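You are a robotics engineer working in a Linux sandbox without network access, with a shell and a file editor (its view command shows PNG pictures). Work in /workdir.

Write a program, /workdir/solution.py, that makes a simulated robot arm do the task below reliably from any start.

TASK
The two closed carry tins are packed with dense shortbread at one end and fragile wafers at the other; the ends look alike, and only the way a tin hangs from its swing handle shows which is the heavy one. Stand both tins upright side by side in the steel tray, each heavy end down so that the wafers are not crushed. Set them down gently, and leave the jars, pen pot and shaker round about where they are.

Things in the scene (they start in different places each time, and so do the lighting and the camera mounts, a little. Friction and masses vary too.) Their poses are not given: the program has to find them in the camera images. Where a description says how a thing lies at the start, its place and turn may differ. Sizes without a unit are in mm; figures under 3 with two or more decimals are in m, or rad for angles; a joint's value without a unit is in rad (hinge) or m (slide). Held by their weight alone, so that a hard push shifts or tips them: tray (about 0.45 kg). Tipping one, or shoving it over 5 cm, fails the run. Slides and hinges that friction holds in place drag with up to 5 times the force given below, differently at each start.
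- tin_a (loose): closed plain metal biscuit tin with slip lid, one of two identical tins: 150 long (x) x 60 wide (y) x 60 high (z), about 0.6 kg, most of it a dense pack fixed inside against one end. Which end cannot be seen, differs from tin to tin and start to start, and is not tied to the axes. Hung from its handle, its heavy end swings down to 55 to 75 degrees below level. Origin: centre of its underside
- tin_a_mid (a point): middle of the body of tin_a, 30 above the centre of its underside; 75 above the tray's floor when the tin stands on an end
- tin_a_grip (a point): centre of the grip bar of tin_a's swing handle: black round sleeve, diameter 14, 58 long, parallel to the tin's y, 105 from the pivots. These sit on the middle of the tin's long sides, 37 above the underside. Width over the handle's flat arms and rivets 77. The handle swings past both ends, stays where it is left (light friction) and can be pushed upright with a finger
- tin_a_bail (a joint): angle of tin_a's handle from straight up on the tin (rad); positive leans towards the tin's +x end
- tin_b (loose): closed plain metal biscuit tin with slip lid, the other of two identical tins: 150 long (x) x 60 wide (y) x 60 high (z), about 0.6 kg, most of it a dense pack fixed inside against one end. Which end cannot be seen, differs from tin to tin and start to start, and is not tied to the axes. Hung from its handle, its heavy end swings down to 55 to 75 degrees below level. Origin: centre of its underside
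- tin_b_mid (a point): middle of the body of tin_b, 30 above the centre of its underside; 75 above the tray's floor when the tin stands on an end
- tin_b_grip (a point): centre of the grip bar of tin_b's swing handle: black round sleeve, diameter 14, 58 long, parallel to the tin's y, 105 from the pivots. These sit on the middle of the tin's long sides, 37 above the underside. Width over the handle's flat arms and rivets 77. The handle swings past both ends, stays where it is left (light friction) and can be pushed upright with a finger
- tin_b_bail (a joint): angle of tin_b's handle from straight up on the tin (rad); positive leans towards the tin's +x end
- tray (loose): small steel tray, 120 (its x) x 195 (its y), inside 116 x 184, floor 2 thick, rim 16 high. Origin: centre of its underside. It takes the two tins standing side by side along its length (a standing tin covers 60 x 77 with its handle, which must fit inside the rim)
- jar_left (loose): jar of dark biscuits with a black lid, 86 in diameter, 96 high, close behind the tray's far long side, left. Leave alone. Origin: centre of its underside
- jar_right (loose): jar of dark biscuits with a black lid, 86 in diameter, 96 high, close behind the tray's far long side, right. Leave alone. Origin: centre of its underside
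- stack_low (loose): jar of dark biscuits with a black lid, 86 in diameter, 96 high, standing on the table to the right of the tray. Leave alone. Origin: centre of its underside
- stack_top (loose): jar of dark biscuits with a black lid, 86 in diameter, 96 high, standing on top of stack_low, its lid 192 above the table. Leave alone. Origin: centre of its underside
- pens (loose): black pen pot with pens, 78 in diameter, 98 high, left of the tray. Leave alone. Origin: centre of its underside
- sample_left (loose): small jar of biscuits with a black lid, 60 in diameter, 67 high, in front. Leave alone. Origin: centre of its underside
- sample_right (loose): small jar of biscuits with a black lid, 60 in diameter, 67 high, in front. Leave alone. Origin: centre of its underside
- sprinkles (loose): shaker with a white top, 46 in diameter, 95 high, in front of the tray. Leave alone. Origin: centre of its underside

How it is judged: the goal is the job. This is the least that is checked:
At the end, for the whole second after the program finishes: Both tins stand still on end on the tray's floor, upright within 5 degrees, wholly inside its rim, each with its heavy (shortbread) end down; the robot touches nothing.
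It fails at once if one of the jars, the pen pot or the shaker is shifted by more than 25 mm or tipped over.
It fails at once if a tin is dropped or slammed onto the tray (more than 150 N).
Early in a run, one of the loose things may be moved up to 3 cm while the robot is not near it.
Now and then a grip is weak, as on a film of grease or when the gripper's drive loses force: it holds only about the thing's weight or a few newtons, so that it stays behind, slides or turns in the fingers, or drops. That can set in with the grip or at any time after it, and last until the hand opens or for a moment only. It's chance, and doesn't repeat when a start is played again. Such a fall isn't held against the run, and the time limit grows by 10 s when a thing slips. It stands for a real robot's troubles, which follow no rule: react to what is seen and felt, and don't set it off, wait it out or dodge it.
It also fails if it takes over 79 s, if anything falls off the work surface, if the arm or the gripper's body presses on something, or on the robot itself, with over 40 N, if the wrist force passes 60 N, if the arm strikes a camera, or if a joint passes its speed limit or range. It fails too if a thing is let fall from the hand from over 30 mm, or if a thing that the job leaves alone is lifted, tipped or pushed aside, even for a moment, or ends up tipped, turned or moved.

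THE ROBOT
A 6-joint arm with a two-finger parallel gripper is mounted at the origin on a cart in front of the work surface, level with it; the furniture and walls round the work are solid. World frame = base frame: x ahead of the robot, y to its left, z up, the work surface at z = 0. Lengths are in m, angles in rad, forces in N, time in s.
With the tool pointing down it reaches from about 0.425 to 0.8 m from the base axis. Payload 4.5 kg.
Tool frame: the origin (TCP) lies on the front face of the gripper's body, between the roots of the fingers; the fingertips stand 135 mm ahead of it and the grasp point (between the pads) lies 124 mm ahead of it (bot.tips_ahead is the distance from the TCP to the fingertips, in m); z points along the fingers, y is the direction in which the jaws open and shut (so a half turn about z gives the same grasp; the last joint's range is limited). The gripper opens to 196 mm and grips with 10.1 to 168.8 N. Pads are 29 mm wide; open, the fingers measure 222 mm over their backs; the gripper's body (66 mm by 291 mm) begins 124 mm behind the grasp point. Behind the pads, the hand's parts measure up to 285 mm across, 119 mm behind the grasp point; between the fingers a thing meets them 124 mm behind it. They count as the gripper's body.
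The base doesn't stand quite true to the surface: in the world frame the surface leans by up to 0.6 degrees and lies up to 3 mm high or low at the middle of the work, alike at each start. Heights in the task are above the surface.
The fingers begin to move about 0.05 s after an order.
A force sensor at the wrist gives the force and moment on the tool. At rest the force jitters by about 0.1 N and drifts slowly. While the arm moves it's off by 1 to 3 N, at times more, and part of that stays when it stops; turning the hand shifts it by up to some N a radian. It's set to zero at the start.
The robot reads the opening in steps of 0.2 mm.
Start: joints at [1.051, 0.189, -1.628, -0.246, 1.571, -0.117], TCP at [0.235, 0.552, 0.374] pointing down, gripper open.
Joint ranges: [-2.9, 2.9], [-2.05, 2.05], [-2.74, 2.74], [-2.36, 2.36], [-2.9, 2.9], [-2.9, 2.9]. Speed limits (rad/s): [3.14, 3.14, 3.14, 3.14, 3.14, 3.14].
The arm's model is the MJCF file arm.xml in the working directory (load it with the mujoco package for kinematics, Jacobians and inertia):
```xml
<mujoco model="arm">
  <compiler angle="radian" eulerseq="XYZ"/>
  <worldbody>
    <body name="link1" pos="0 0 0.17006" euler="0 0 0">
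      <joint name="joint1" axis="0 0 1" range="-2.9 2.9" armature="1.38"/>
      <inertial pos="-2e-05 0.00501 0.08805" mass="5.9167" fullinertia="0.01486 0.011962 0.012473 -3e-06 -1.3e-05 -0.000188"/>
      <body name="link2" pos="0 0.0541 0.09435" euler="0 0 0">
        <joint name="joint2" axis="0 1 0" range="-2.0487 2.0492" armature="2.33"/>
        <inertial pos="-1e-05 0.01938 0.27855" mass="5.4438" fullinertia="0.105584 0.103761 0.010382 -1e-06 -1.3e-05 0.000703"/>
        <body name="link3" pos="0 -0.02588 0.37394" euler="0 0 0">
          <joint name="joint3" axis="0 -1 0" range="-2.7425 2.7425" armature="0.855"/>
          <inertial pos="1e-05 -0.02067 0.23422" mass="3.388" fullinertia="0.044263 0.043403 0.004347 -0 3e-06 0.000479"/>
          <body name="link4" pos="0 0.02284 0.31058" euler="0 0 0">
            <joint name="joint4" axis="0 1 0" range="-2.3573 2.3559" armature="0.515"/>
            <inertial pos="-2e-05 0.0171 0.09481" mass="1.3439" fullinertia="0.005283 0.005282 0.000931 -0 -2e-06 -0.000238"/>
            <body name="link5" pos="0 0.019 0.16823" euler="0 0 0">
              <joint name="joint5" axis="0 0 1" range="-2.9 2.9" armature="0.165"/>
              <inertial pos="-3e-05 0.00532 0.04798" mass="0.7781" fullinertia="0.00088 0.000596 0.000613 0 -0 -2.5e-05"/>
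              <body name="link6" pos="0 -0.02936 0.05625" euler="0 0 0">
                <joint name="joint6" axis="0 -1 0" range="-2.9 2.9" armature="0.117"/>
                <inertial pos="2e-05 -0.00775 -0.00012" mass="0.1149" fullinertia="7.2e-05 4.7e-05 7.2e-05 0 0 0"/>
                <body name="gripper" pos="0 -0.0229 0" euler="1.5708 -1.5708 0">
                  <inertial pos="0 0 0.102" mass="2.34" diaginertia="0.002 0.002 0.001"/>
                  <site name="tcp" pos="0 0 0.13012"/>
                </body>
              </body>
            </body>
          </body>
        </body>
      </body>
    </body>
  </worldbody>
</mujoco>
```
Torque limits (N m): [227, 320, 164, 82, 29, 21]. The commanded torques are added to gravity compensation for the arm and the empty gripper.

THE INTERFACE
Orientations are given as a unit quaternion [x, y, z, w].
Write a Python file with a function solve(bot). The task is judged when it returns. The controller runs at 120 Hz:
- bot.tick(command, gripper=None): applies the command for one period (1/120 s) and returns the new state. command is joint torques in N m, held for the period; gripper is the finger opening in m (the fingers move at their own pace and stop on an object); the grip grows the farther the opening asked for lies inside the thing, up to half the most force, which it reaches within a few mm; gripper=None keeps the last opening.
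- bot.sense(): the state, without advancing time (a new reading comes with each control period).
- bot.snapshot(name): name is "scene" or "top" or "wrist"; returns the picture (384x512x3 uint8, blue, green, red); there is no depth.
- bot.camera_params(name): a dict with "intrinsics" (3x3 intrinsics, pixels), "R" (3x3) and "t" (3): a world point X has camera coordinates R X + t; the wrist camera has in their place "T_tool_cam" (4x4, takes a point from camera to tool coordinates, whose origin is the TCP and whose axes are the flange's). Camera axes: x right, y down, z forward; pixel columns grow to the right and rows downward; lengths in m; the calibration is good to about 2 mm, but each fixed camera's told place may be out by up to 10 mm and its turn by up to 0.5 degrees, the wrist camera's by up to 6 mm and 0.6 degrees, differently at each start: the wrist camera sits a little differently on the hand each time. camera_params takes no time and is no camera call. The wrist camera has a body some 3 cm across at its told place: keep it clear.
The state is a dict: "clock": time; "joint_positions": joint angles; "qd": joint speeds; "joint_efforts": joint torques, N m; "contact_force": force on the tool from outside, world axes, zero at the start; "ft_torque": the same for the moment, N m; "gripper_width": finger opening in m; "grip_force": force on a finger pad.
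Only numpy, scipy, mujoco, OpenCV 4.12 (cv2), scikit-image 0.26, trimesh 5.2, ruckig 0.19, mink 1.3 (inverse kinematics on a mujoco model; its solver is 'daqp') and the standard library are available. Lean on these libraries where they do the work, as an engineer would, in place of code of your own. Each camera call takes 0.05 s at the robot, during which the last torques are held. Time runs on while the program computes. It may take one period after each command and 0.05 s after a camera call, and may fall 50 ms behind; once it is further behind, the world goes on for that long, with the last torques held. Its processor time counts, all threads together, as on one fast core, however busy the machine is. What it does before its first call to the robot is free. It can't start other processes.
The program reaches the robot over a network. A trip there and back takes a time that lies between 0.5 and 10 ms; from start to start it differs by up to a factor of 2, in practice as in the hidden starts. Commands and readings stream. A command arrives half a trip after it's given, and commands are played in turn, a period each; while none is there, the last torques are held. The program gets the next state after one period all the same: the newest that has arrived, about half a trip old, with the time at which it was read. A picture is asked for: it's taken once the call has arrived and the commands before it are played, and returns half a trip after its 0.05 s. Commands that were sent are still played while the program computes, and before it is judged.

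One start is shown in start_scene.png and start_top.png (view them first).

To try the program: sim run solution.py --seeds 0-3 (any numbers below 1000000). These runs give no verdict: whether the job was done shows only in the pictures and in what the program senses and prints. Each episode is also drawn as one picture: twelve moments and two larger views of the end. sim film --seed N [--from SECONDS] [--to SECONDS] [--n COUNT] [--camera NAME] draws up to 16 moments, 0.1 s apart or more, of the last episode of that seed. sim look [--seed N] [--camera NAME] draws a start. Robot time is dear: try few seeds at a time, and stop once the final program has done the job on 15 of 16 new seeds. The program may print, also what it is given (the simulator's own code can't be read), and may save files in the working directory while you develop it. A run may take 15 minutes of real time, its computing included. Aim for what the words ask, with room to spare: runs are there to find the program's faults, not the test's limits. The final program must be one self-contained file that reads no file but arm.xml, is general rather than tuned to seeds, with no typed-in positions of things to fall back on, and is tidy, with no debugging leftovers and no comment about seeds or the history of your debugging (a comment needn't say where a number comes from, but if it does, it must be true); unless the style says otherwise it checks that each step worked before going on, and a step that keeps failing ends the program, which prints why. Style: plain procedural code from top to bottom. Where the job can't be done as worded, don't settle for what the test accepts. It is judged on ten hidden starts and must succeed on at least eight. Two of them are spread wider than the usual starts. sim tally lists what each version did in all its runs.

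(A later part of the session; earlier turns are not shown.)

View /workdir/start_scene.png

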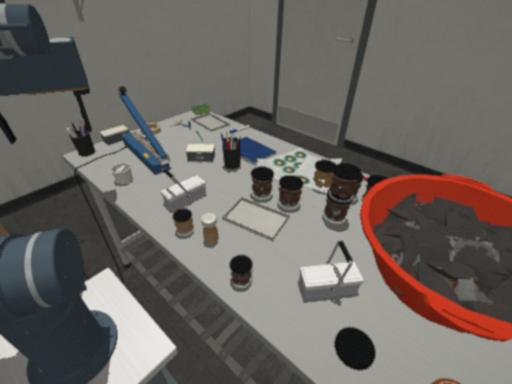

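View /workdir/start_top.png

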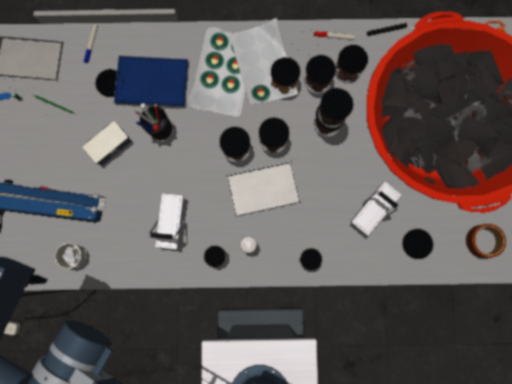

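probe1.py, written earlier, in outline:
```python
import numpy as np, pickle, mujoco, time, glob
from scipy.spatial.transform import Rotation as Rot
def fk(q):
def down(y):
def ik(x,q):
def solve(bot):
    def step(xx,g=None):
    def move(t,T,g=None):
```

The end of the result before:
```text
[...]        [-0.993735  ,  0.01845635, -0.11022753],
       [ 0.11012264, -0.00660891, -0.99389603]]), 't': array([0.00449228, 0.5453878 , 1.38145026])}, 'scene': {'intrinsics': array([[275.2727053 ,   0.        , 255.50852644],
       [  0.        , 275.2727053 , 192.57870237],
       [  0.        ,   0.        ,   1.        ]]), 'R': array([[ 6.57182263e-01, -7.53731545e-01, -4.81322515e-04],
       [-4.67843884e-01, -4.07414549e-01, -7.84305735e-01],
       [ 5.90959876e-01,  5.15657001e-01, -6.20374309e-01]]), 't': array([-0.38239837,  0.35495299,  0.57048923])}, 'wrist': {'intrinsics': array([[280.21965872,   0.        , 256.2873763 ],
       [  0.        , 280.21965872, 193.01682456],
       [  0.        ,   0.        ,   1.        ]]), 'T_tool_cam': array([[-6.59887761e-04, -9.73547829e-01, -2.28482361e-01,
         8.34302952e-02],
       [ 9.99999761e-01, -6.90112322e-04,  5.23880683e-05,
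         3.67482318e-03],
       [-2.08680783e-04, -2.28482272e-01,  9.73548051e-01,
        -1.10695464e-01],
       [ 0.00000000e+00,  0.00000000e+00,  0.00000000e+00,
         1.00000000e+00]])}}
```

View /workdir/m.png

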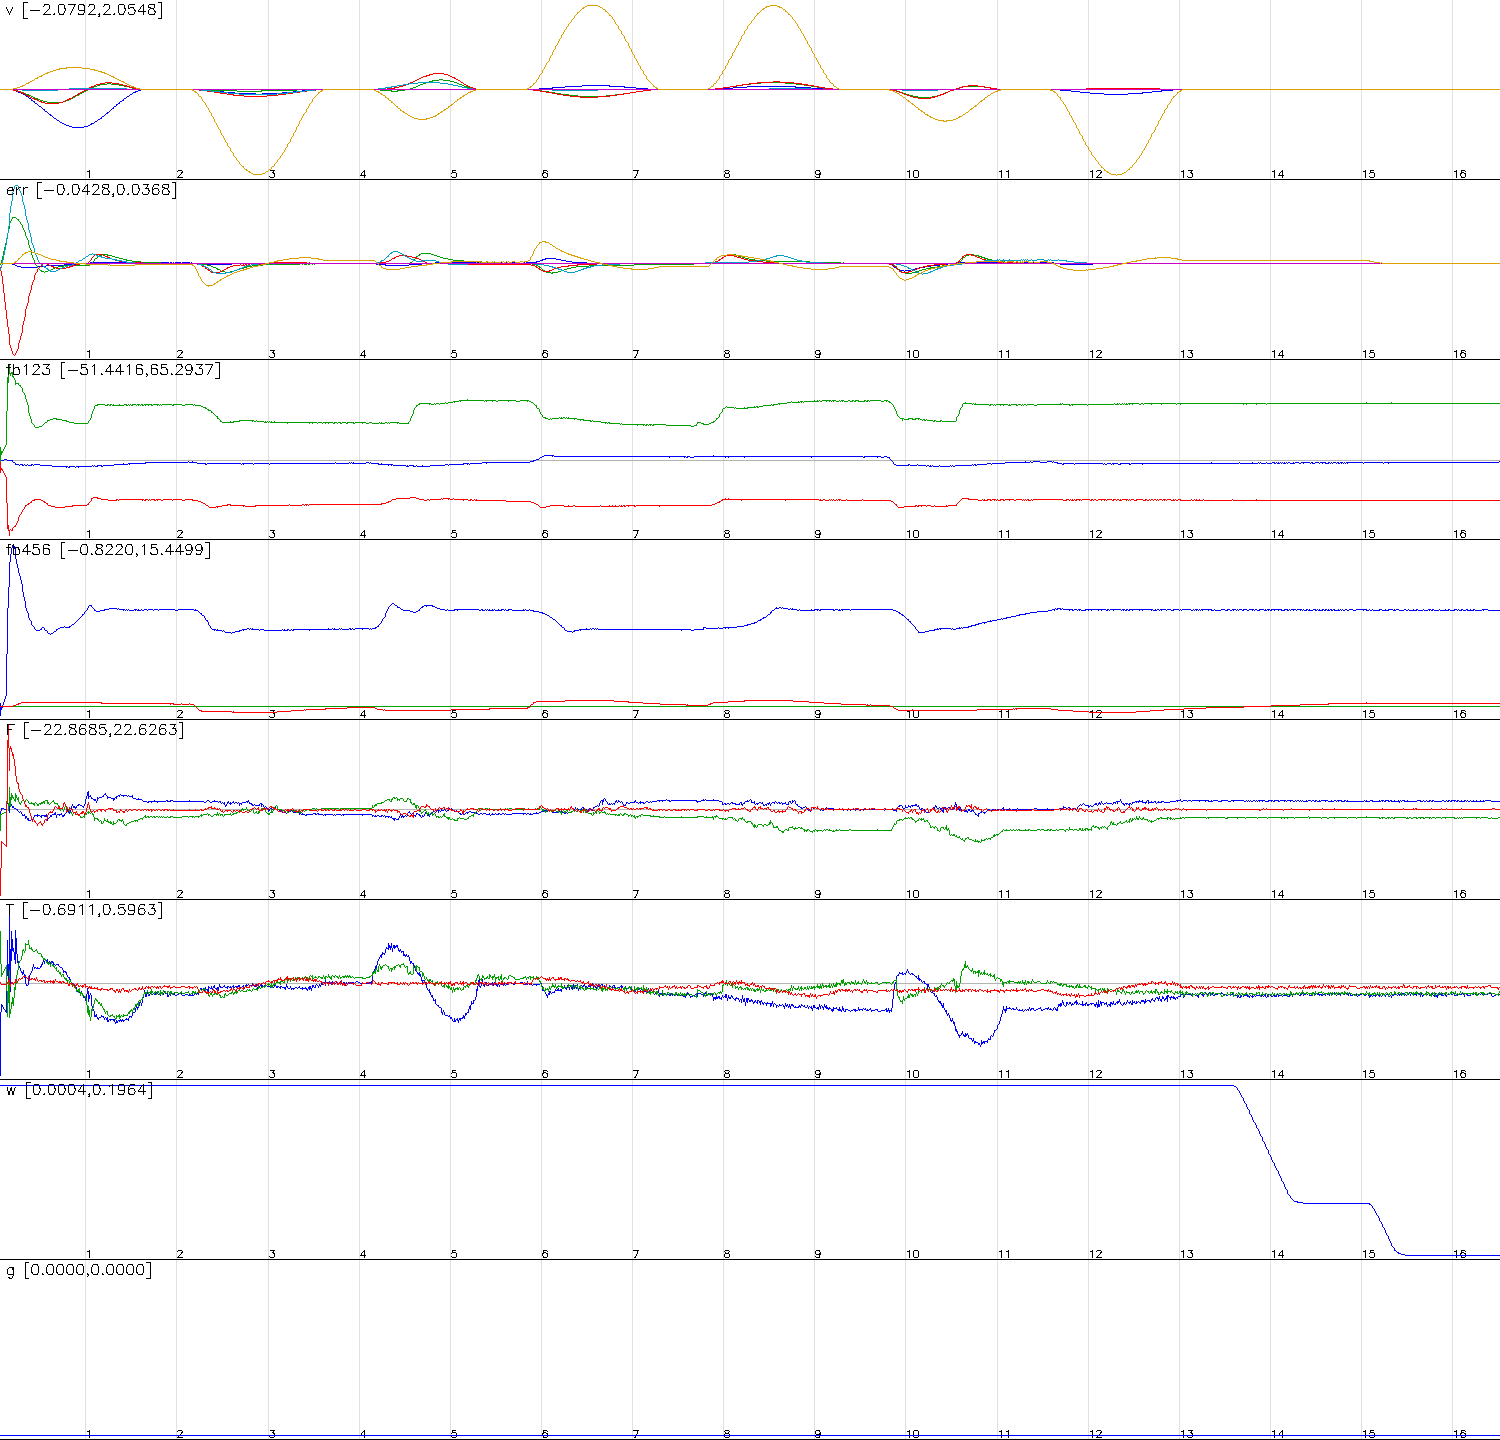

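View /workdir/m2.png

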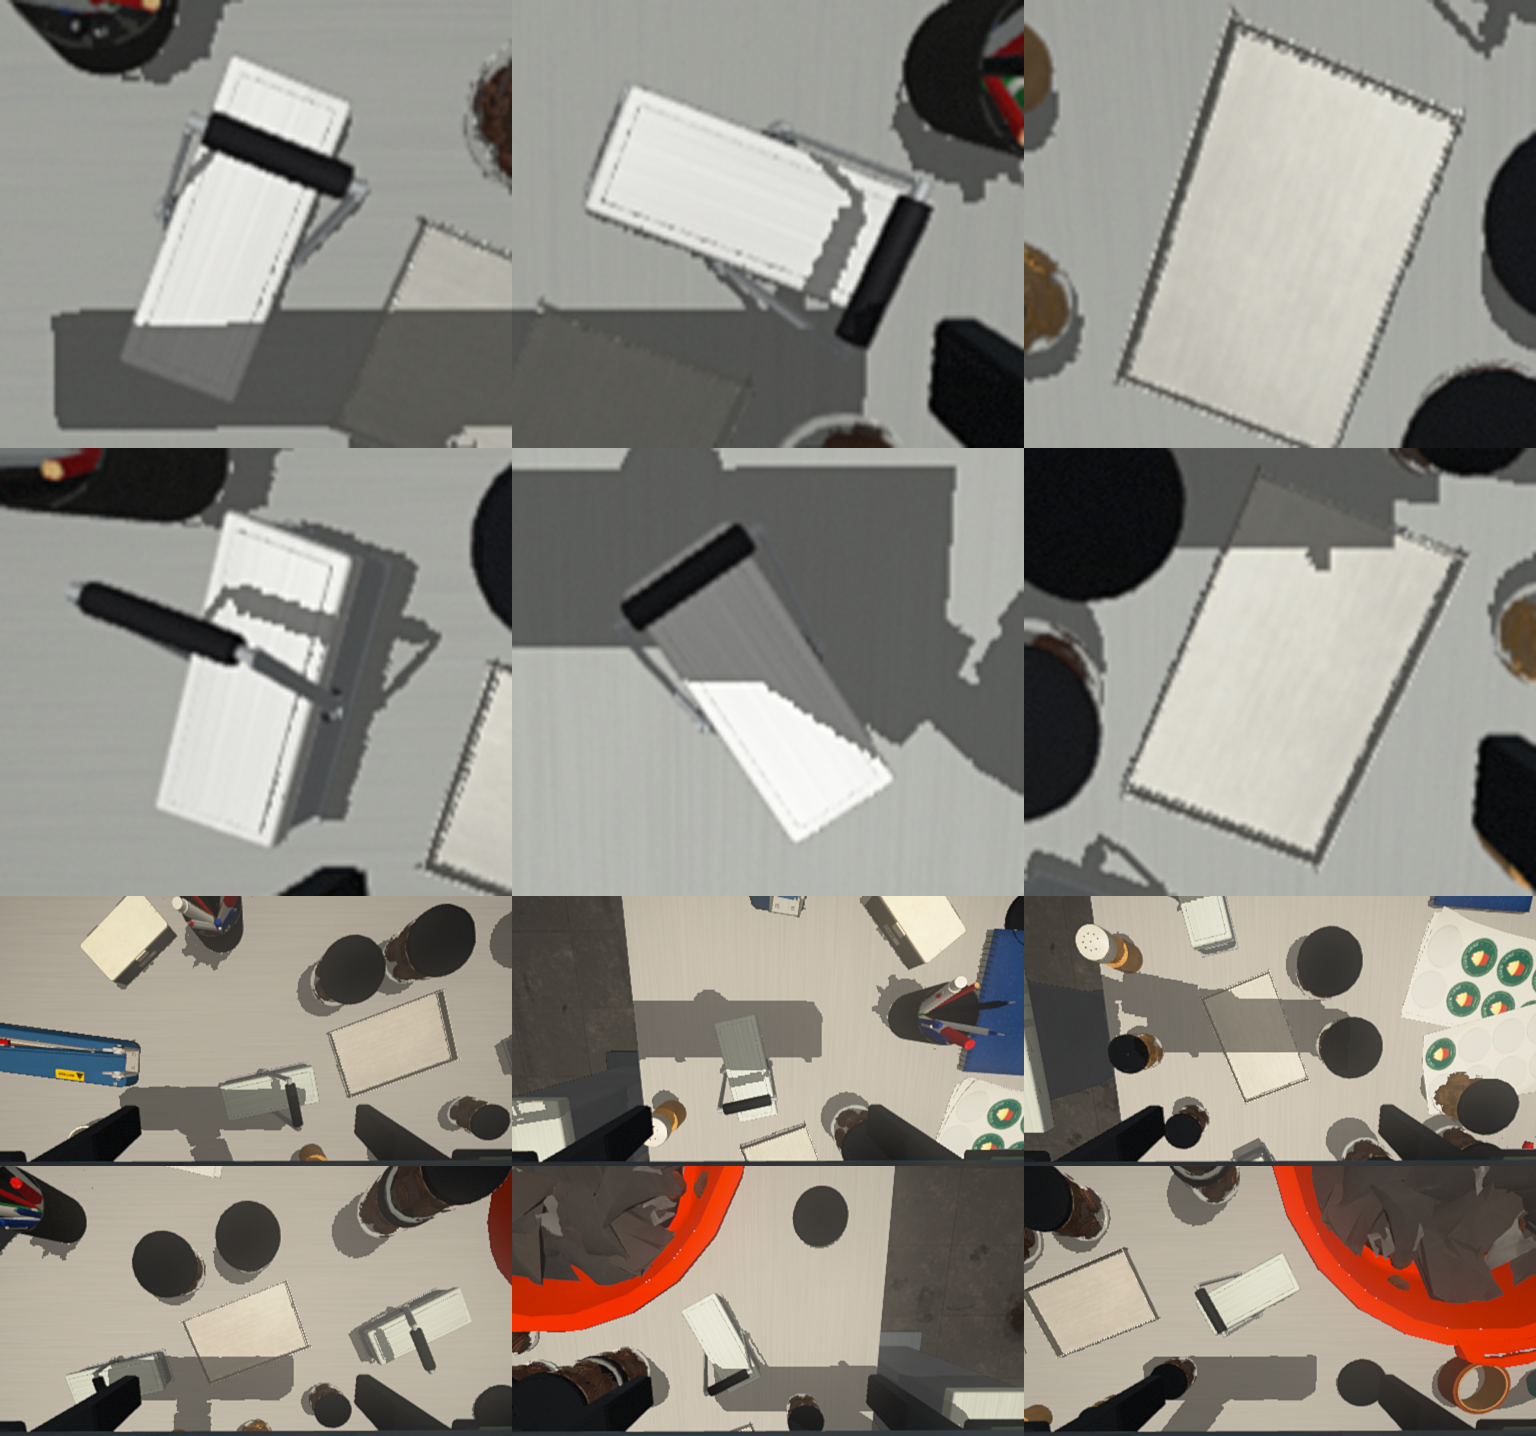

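```bash
cd /workdir; mkdir -p tops; (for s in $(seq 10 45); do p=$(sim look --seed $s --camera top | cut -d' ' -f2); cp $p tops/$s.png; done) > /dev/null 2>&1 &
cd /workdir; cat > ba.py <<'E'
import pickle,cv2,numpy as np,itertools
from probe1 import fk
from scipy.spatial.transform import Rotation as Rot
from scipy.optimize import least_squares
np.set_printoptions(precision=4,suppress=True)
out=[]
for k in (0,1):
    D=pickle.load(open(f'data/p1_{k}.pkl','rb'));K=D['cams']['wrist']['intrinsics'];T=D['cams']['wrist']['T_tool_cam']
    S=[s for s in D['shots'] if s[0]=='wrist']
    sift=cv2.SIFT_create(contrastThreshold=.02);mask=np.zeros((768,1024),np.uint8);mask[:410]=1
    F=[sift.detectAndCompute(cv2.resize(s[1],None,fx=2,fy=2,interpolation=cv2.INTER_CUBIC),mask) for s in S[:7]]
    P=[fk(s[2])[:2] for s in S];M=[]
    for i,j in itertools.combinations(range(7),2):
        for a,b in cv2.BFMatcher().knnMatch(F[i][1],F[j][1],k=2):
            if a.distance<.7*b.distance:M.append((i,j,*((np.array(F[i][0][a.queryIdx].pt)-.75)/2),*((np.array(F[j][0][a.trainIdx].pt)-.75)/2)))
    M=np.array(M);I=M[:,0].astype(int);J=M[:,1].astype(int);pp=np.array([p[0] for p in P]);RR=np.array([p[1] for p in P])
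    def rays(x,I,uv):
        Rc=Rot.from_rotvec(x[3:6]).as_matrix()@T[:3,:3];tc=T[:3,3]+x[:3]
        n=(uv-K[:2,2])/K[0,0]*(1+x[7]);n=n*(1+x[6]*(n**2).sum(1,keepdims=True))
        d=np.einsum('nij,nj->ni',RR[I],np.c_[n,np.ones(len(n))]@Rc.T);return pp[I]+RR[I]@tc,d/np.linalg.norm(d,axis=1)[:,None]
    def res(x,full=False):
        a,u=rays(x,I,M[:,2:4]);b,v=rays(x,J,M[:,4:6]);n=np.cross(u,v);nn=np.linalg.norm(n,axis=1)
        r=((b-a)*n).sum(1)/nn*1000
        if full:return r,a+u*((np.cross(b-a,v)*n).sum(1)/nn**2)[:,None],nn
        return np.r_[r,x/[.004,.004,.004,.007,.007,.007,.02,.01]*.3]
    x=np.zeros(8)
    for fs in (3,.7):x=least_squares(res,x,loss='cauchy',f_scale=fs,x_scale=.001).x
    r,X,nn=res(x,True);ok=(abs(r)<1)&(nn>.15);print(k,len(M),ok.sum(),np.median(abs(r)),x)
    X=X[ok];print(X[np.argsort(-X[:,2])[:14]])
    for s in (S[1],S[7]):
        im=cv2.resize(np.clip((s[1]/255.)**.5*255,0,255).astype(np.uint8),None,fx=5,fy=5,interpolation=cv2.INTER_CUBIC)
        Rc=Rot.from_rotvec(x[3:6]).as_matrix()@T[:3,:3];tc=T[:3,3]+x[:3]
        pts=[(a,g*(s[3]/2+b),z) for a in(-.0145,.0145) for b in (0,.013) for g in(-1,1) for z in (.1352,.11,.08,.05)]+[(.033,y,0) for y in np.linspace(-.06,.06,7)]
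        c=(np.array(pts)-tc)@Rc@K.T
        for u in c[:,:2]/c[:,2:]:cv2.circle(im,tuple(np.round(u*5+2).astype(int).tolist()),2,(0,0,255),-1)
        out.append(im[1010:1390,500:2050])
cv2.imwrite('m.png',np.vstack(out))
E
python ba.py
```

View /workdir/m.png

```text
0 893 98 55.73228232981971 [-0.0433 -0.0038  0.     -0.0657 -0.1058  0.0494  0.1842  1.3913]
[[-0.1954  0.2151  0.9186]
 [ 0.6662 -0.3742  0.844 ]
 [ 0.642  -0.358   0.8371]
 [ 0.3681 -0.2847  0.771 ]
 [ 0.5883  0.1342  0.5693]
 [ 0.5352 -0.0117  0.5216]
 [ 0.5383 -0.0121  0.5183]
 [ 0.5714 -0.012   0.4969]
 [ 0.5801 -0.0102  0.4911]
 [ 0.5797 -0.0102  0.491 ]
 [ 0.5795 -0.0102  0.491 ]
 [ 0.5797 -0.01    0.491 ]
 [ 0.5797 -0.0102  0.491 ]
 [ 0.5797 -0.01    0.491 ]]
1 904 96 55.693447093187324 [-0.0433 -0.0037 -0.0001 -0.028   0.0364  0.0105  0.0002  0.5791]
[[ 0.1559  0.0362  1.0237]
 [ 0.0673  0.0638  0.9777]
 [ 0.5638 -0.0029  0.5067]
 [ 0.5795 -0.0102  0.4915]
 [ 0.5797 -0.0101  0.4913]
 [ 0.5798 -0.0101  0.4913]
 [ 0.5798 -0.0101  0.4913]
 [ 0.5798 -0.0101  0.4913]
 [ 0.5798 -0.0101  0.4912]
 [ 0.5798 -0.0101  0.4912]
 [ 0.5798 -0.0101  0.4912]
 [ 0.5798 -0.0101  0.4912]
 [ 0.5798 -0.0101  0.4912]
 [ 0.5799 -0.0101  0.4912]]
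```

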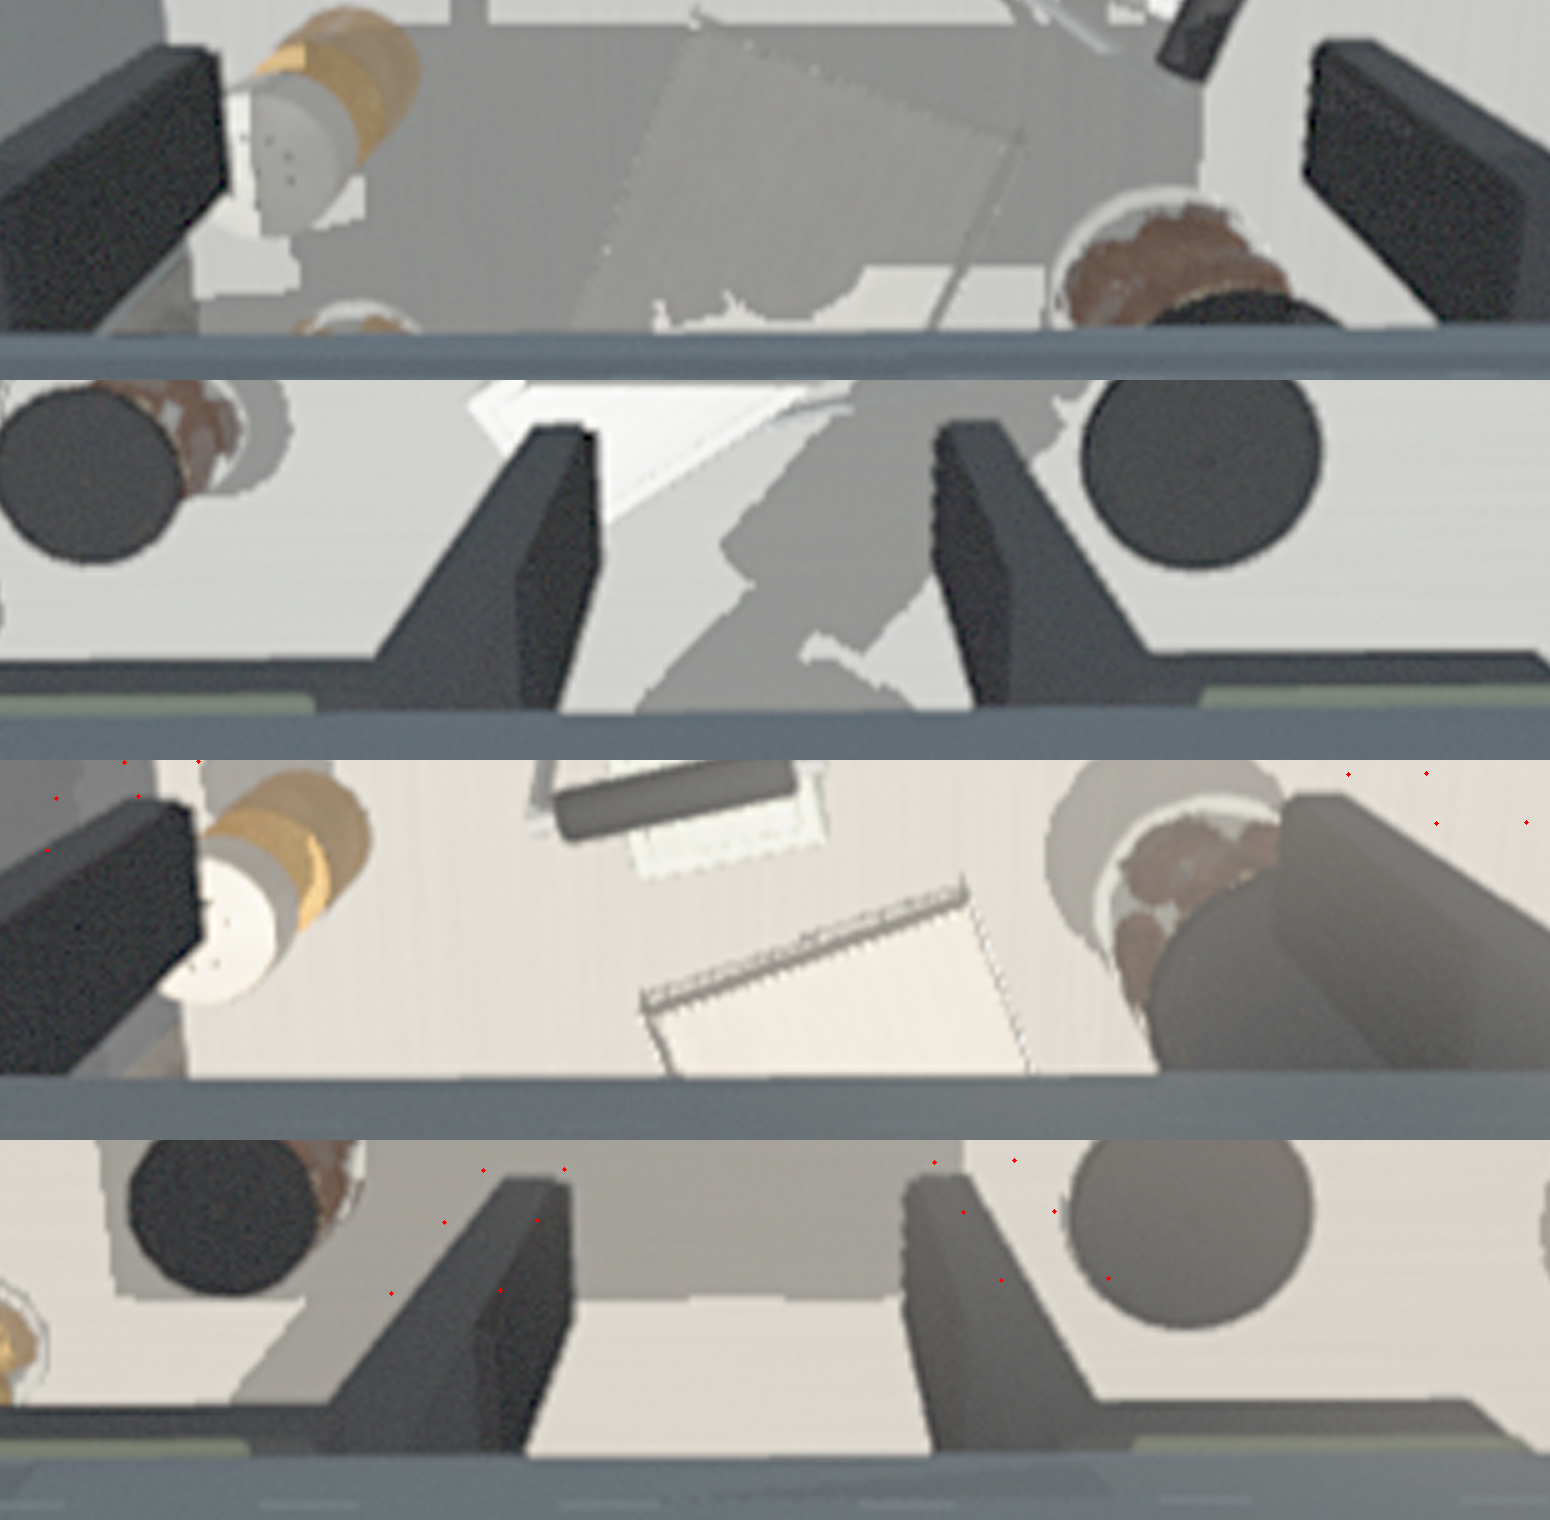

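```bash
cd /workdir; ls tops | wc -l; sed -i 's/^    x=np.zeros(8)$/    x=np.zeros(8);r,X,nn=res(x,True);g=(abs(r)<14)\&(X[:,2]>-.04)\&(X[:,2]<.3)\&(nn>.08);M,I,J=M[g],I[g],J[g]/' ba.py; python ba.py
```

View /workdir/m.png

```text
36
0 135 81 0.3338215492952717 [ 0.005  -0.0029 -0.0005 -0.0092  0.0001  0.0031 -0.009  -0.0119]
[[ 0.6062 -0.3443  0.2397]
 [ 0.6419 -0.0354  0.2222]
 [ 0.6453 -0.034   0.2219]
 [ 0.6453 -0.034   0.2219]
 [ 0.4728 -0.3522  0.1217]
 [ 0.4711 -0.348   0.1213]
 [ 0.7277 -0.1491  0.1209]
 [ 0.6211 -0.4777  0.1117]
 [ 0.6178 -0.4784  0.107 ]
 [ 0.6455 -0.4449  0.1024]
 [ 0.6386 -0.4427  0.1003]
 [ 0.6386 -0.4427  0.1003]
 [ 0.6386 -0.4427  0.1003]
 [ 0.6312 -0.4382  0.0918]]
1 162 76 0.5719763347438813 [ 0.0046  0.0046 -0.0008 -0.0018 -0.0033  0.0022  0.0034 -0.0035]
[[ 0.5534  0.1058  0.2743]
 [ 0.693  -0.4494  0.1316]
 [ 0.693  -0.4494  0.1316]
 [ 0.7258  0.3226  0.1192]
 [ 0.65   -0.4418  0.1144]
 [ 0.6257 -0.4762  0.1141]
 [ 0.6397 -0.4437  0.1011]
 [ 0.7104  0.0401  0.0989]
 [ 0.6395 -0.4368  0.0965]
 [ 0.7139  0.0354  0.0919]
 [ 0.6411 -0.4266  0.0906]
 [ 0.6411 -0.4266  0.0906]
 [ 0.2098 -0.0143  0.0653]
 [ 0.6189 -0.3105  0.0641]]
```

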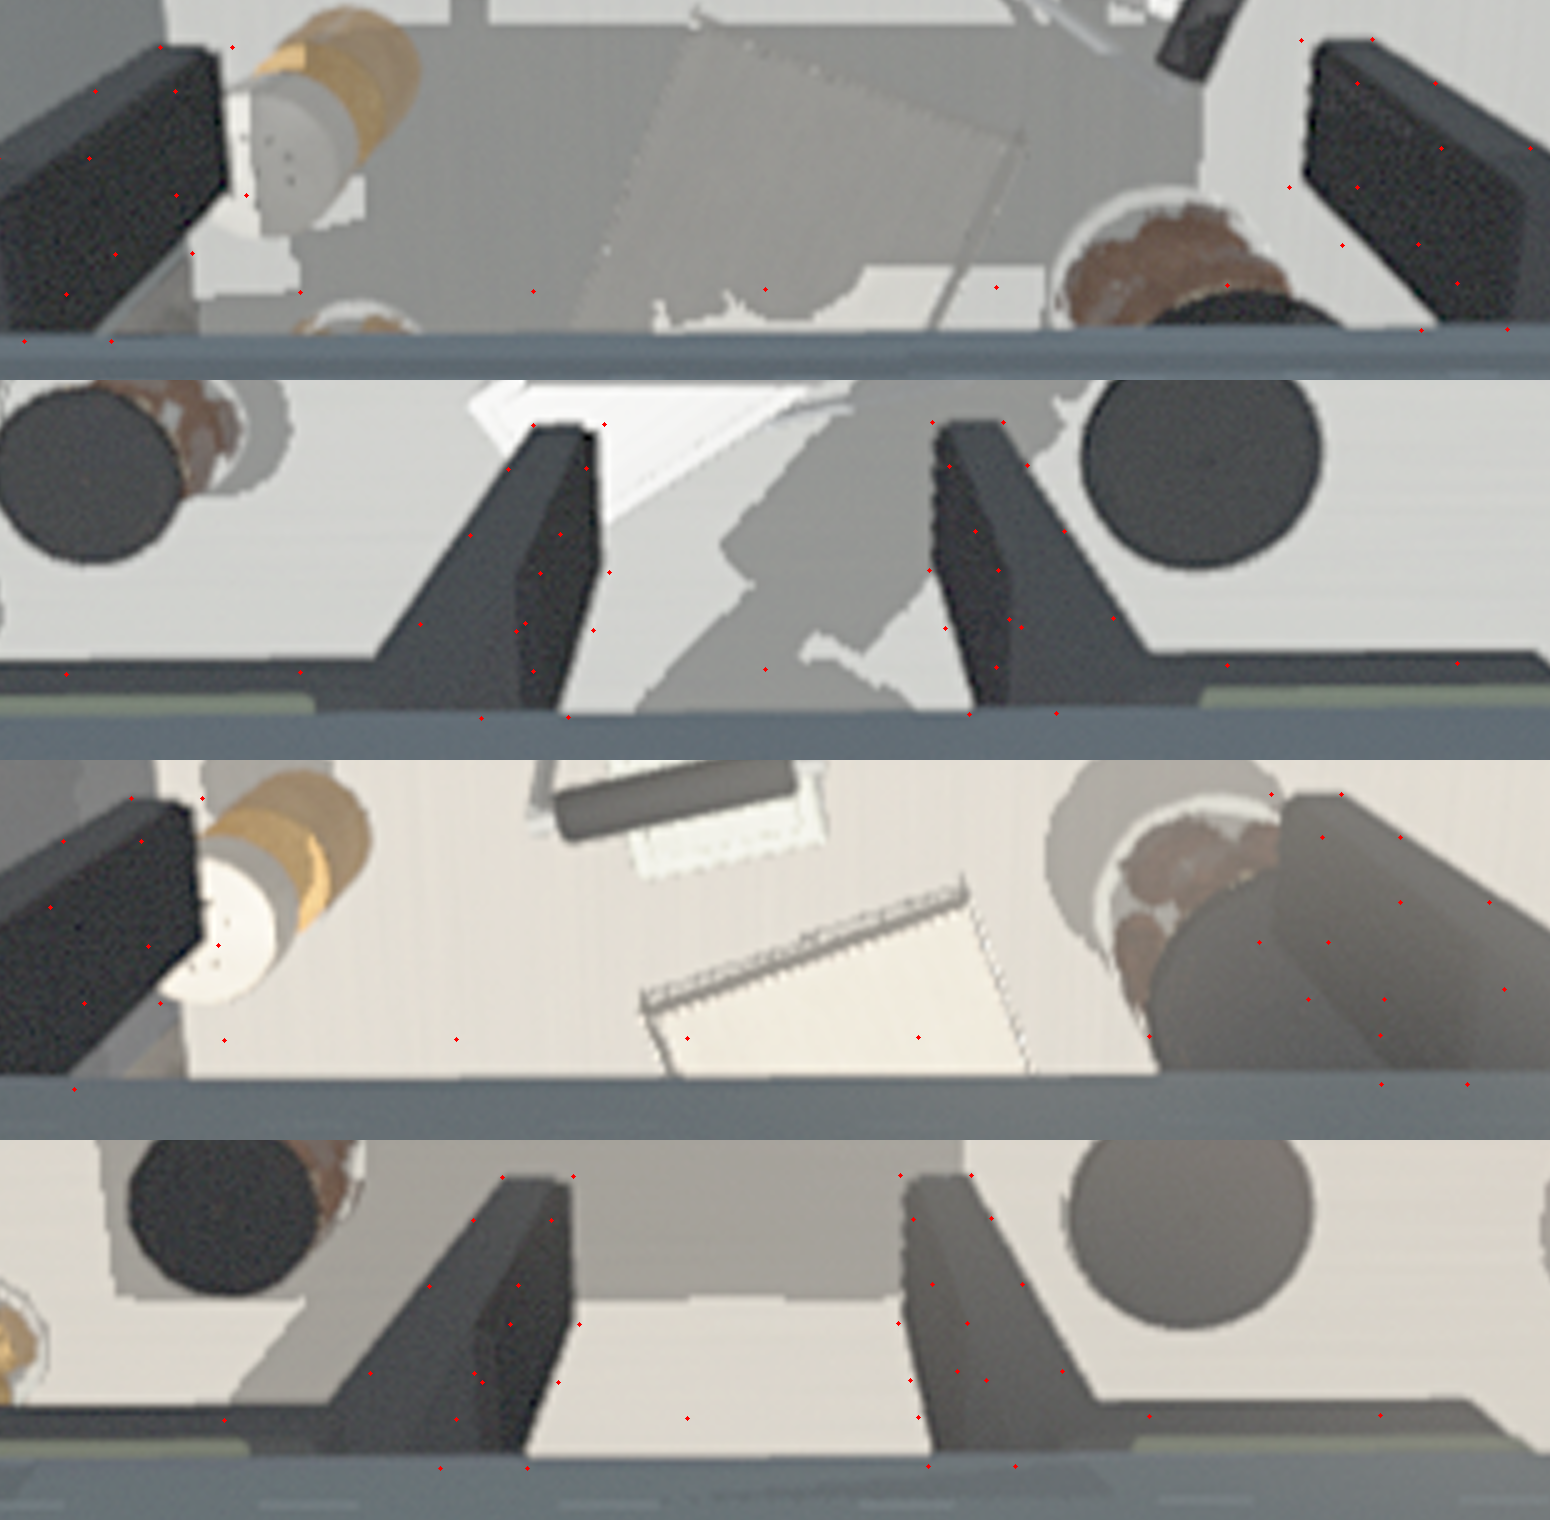

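```bash
cd /workdir; cat > t.py <<'E'
import pickle,cv2,numpy as np,mujoco
from probe1 import *
np.set_printoptions(precision=3,suppress=True)
for k in (0,1):
    D=pickle.load(open(f'data/p1_{k}.pkl','rb'));L=D['log'][120:];G=[]
    for l in L:
        d.qpos[:]=l[1:7];d.qvel[:]=0;d.qacc[:]=0;mujoco.mj_inverse(m,d);G.append(d.qfrc_inverse.copy())
    fb=L[:,25:31]+G
    for j in (0,1,2,3,5):
        v=L[:,7+j];o=abs(v)>.03;print(k,j,np.linalg.lstsq(np.c_[np.sign(v),v,v*0+1][o],fb[o,j],rcond=None)[0])
for z in (.15,.22,.35):
  for r in (.33,.36,.39,.43,.75,.8,.85):print(z,r,ik(np.array([r,0,z,0]),np.array([0,.189,-1.628,-.246,1.571,0])))
D=pickle.load(open('data/p1_0.pkl','rb'));S=[s for s in D['shots'] if s[0]=='wrist'];K=D['cams']['wrist']['intrinsics'];T=D['cams']['wrist']['T_tool_cam']
def P(s):
    p,R,_=fk(s[2]);Rc=R@T[:3,:3];c=p+R@T[:3,3];return K@np.c_[Rc.T,-Rc.T@c]
c=D['cams']['top'];Pt=c['intrinsics']@np.c_[c['R'],c['t']]
def red(im):im=im.astype(int);return ((im[...,2]>2*im[...,1])&(im[...,2]>90)).astype(np.float32)
for z in np.arange(.08,.26,.02):
    A=np.array([[.002,0,.5],[0,.002,-.5],[0,0,z],[0,0,1]]);f=cv2.WARP_INVERSE_MAP
    a=cv2.warpPerspective(red(S[6][1]),P(S[6])@A,(110,130),flags=f);b=cv2.warpPerspective(red(D['shots'][0][1]),Pt@A,(110,130),flags=f);print(round(z,2),(a*b).sum()/np.maximum(a,b).sum())
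for a,b in (((193,24),(431,100)),((254,27),(424,161))):
    X=cv2.triangulatePoints(P(S[0]),P(S[1]),np.array(a,float),np.array(b,float));print(X[:3,0]/X[3])
I=[cv2.imread(f'tops/{i}.png')[80:300,80:464] for i in range(10,38)]
cv2.imwrite('m.png',np.vstack([np.hstack(I[i:i+4]) for i in range(0,28,4)]))
E
python t.py
```

View /workdir/m.png

```text
0 0 [ 2.34   2.453 -0.031]
0 1 [5.285 3.237 0.053]
0 2 [2.207 0.123 0.019]
0 3 [ 0.932  0.767 -0.002]
0 5 [ 0.284  0.152 -0.001]
1 0 [ 2.34   2.453 -0.029]
1 1 [5.263 3.404 0.05 ]
1 2 [2.209 0.11  0.019]
1 3 [ 0.93   0.783 -0.003]
1 5 [ 0.284  0.152 -0.001]
0.15 0.33 [-0.214 -4.45  -3.439  2.582  1.571 -0.214]
0.15 0.36 [-0.196  0.149 -2.755 -1.333  1.571 -0.196]
0.15 0.39 [-0.181  0.199 -2.664 -1.292  1.571 -0.181]
0.15 0.43 [-0.164  0.263 -2.542 -1.234  1.571 -0.164]
0.15 0.75 [-0.094  0.822 -1.393 -0.644  1.571 -0.094]
0.15 0.8 [-0.088  0.94  -1.145 -0.514  1.571 -0.088]
0.15 0.85 [-0.083  1.086 -0.834 -0.349  1.571 -0.083]
0.22 0.33 [-0.214 -0.348 -2.677 -0.758  1.571 -0.214]
0.22 0.36 [-0.196 -0.226 -2.614 -0.817  1.571 -0.196]
0.22 0.39 [-0.181 -0.123 -2.543 -0.849  1.571 -0.181]
0.22 0.43 [-0.164 -0.006 -2.44  -0.863  1.571 -0.164]
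0.22 0.75 [-0.094  0.72  -1.33  -0.479  1.571 -0.094]
0.22 0.8 [-0.088  0.852 -1.075 -0.356  1.571 -0.088]
0.22 0.85 [-0.083  1.015 -0.747 -0.192  1.571 -0.083]
0.35 0.33 [-0.214 -0.596 -2.301 -0.134  1.571 -0.214]
0.35 0.36 [-0.196 -0.489 -2.261 -0.201  1.571 -0.196]
0.35 0.39 [-0.181 -0.388 -2.213 -0.255  1.571 -0.181]
0.35 0.43 [-0.164 -0.261 -2.137 -0.305  1.571 -0.164]
0.35 0.75 [-0.094  0.61  -1.086 -0.125  1.571 -0.094]
0.35 0.8 [-0.088  0.776 -0.792  0.003  1.571 -0.088]
0.35 0.85 [-0.083  1.037 -0.281  0.253  1.571 -0.083]
0.08 0.53705096
0.1 0.59639966
0.12 0.6466227
0.14 0.68343025
0.16 0.7178626
0.18 0.74911773
0.2 0.7253567
0.22 0.6175655
0.24 0.5180688
[0.697 0.315 0.137]
[0.69  0.248 0.149]
```

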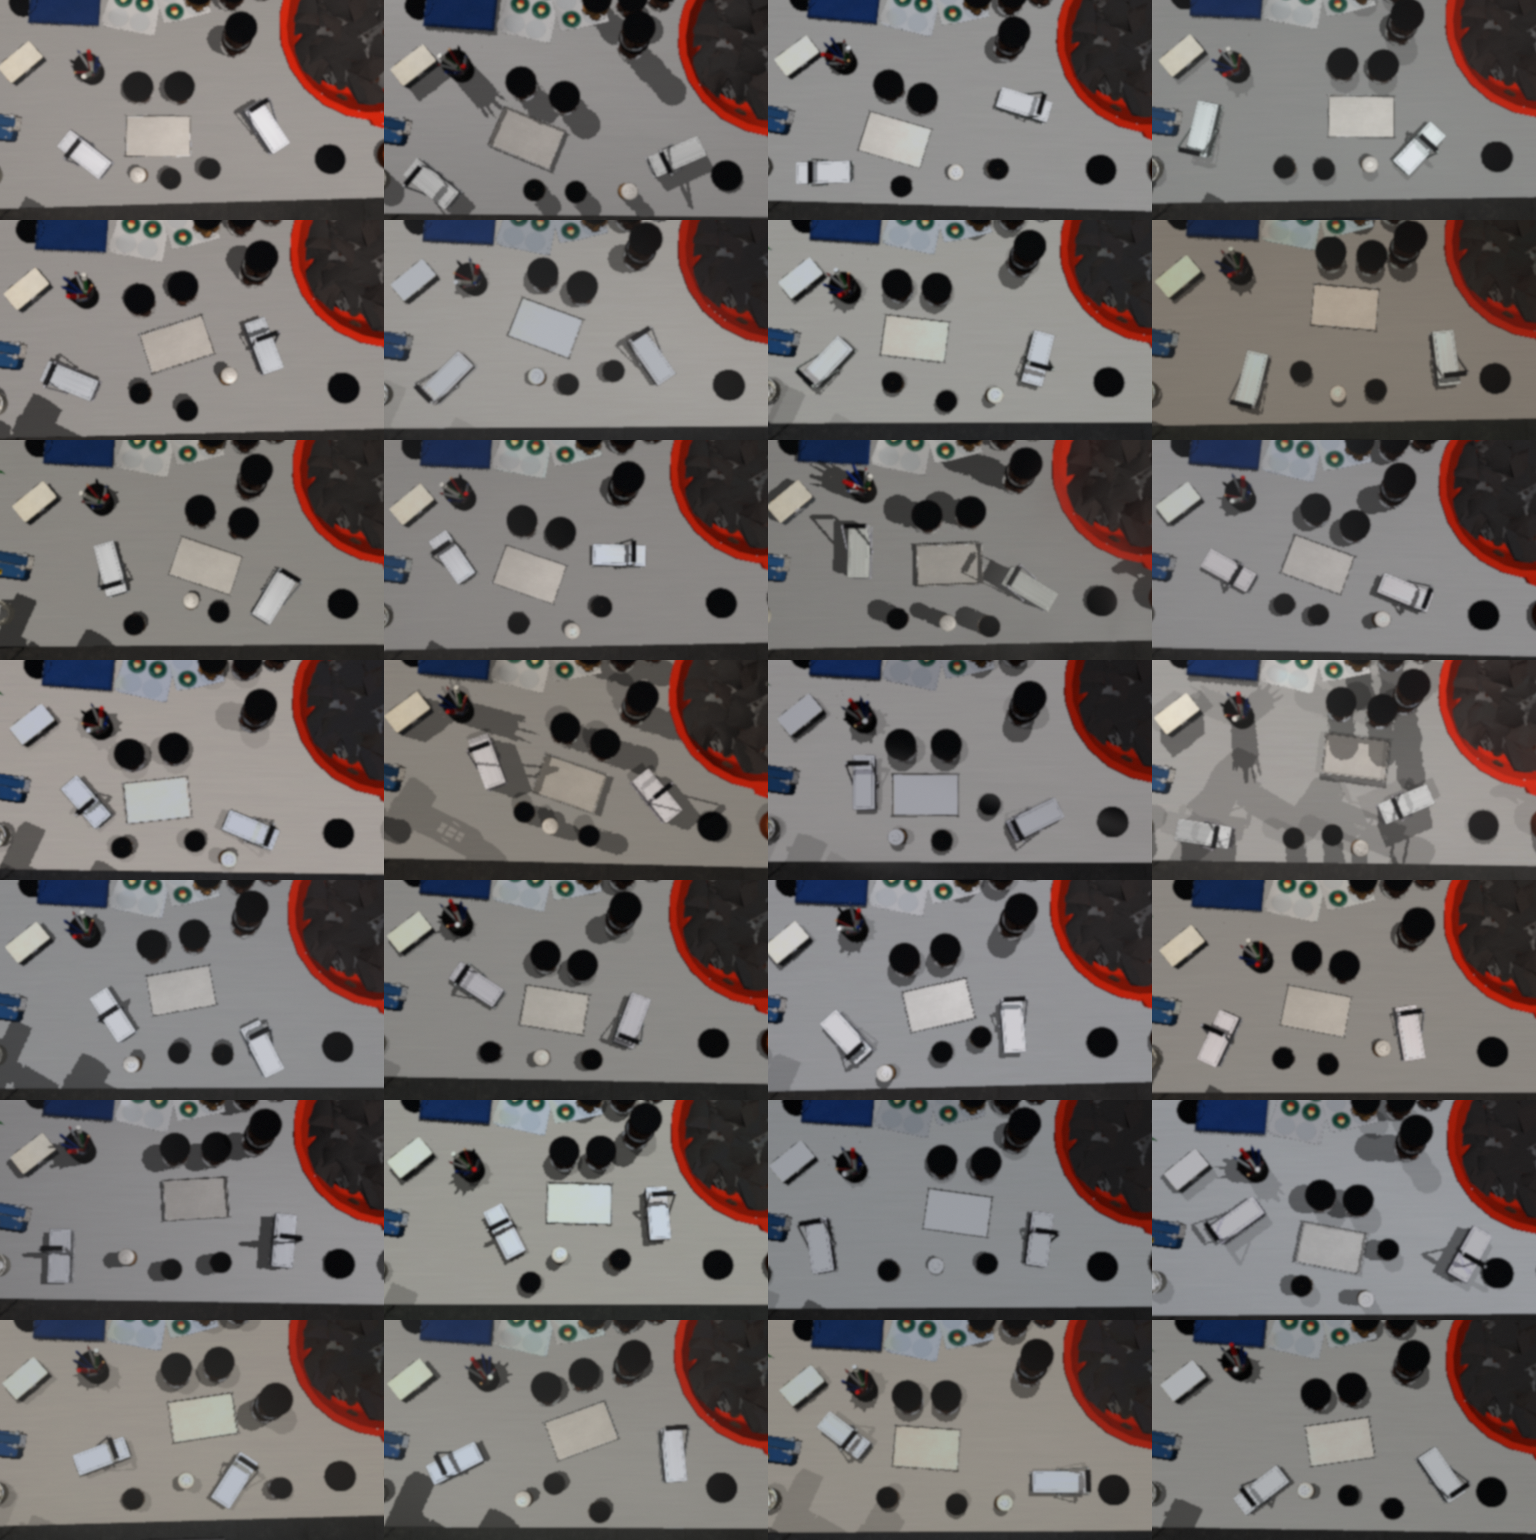

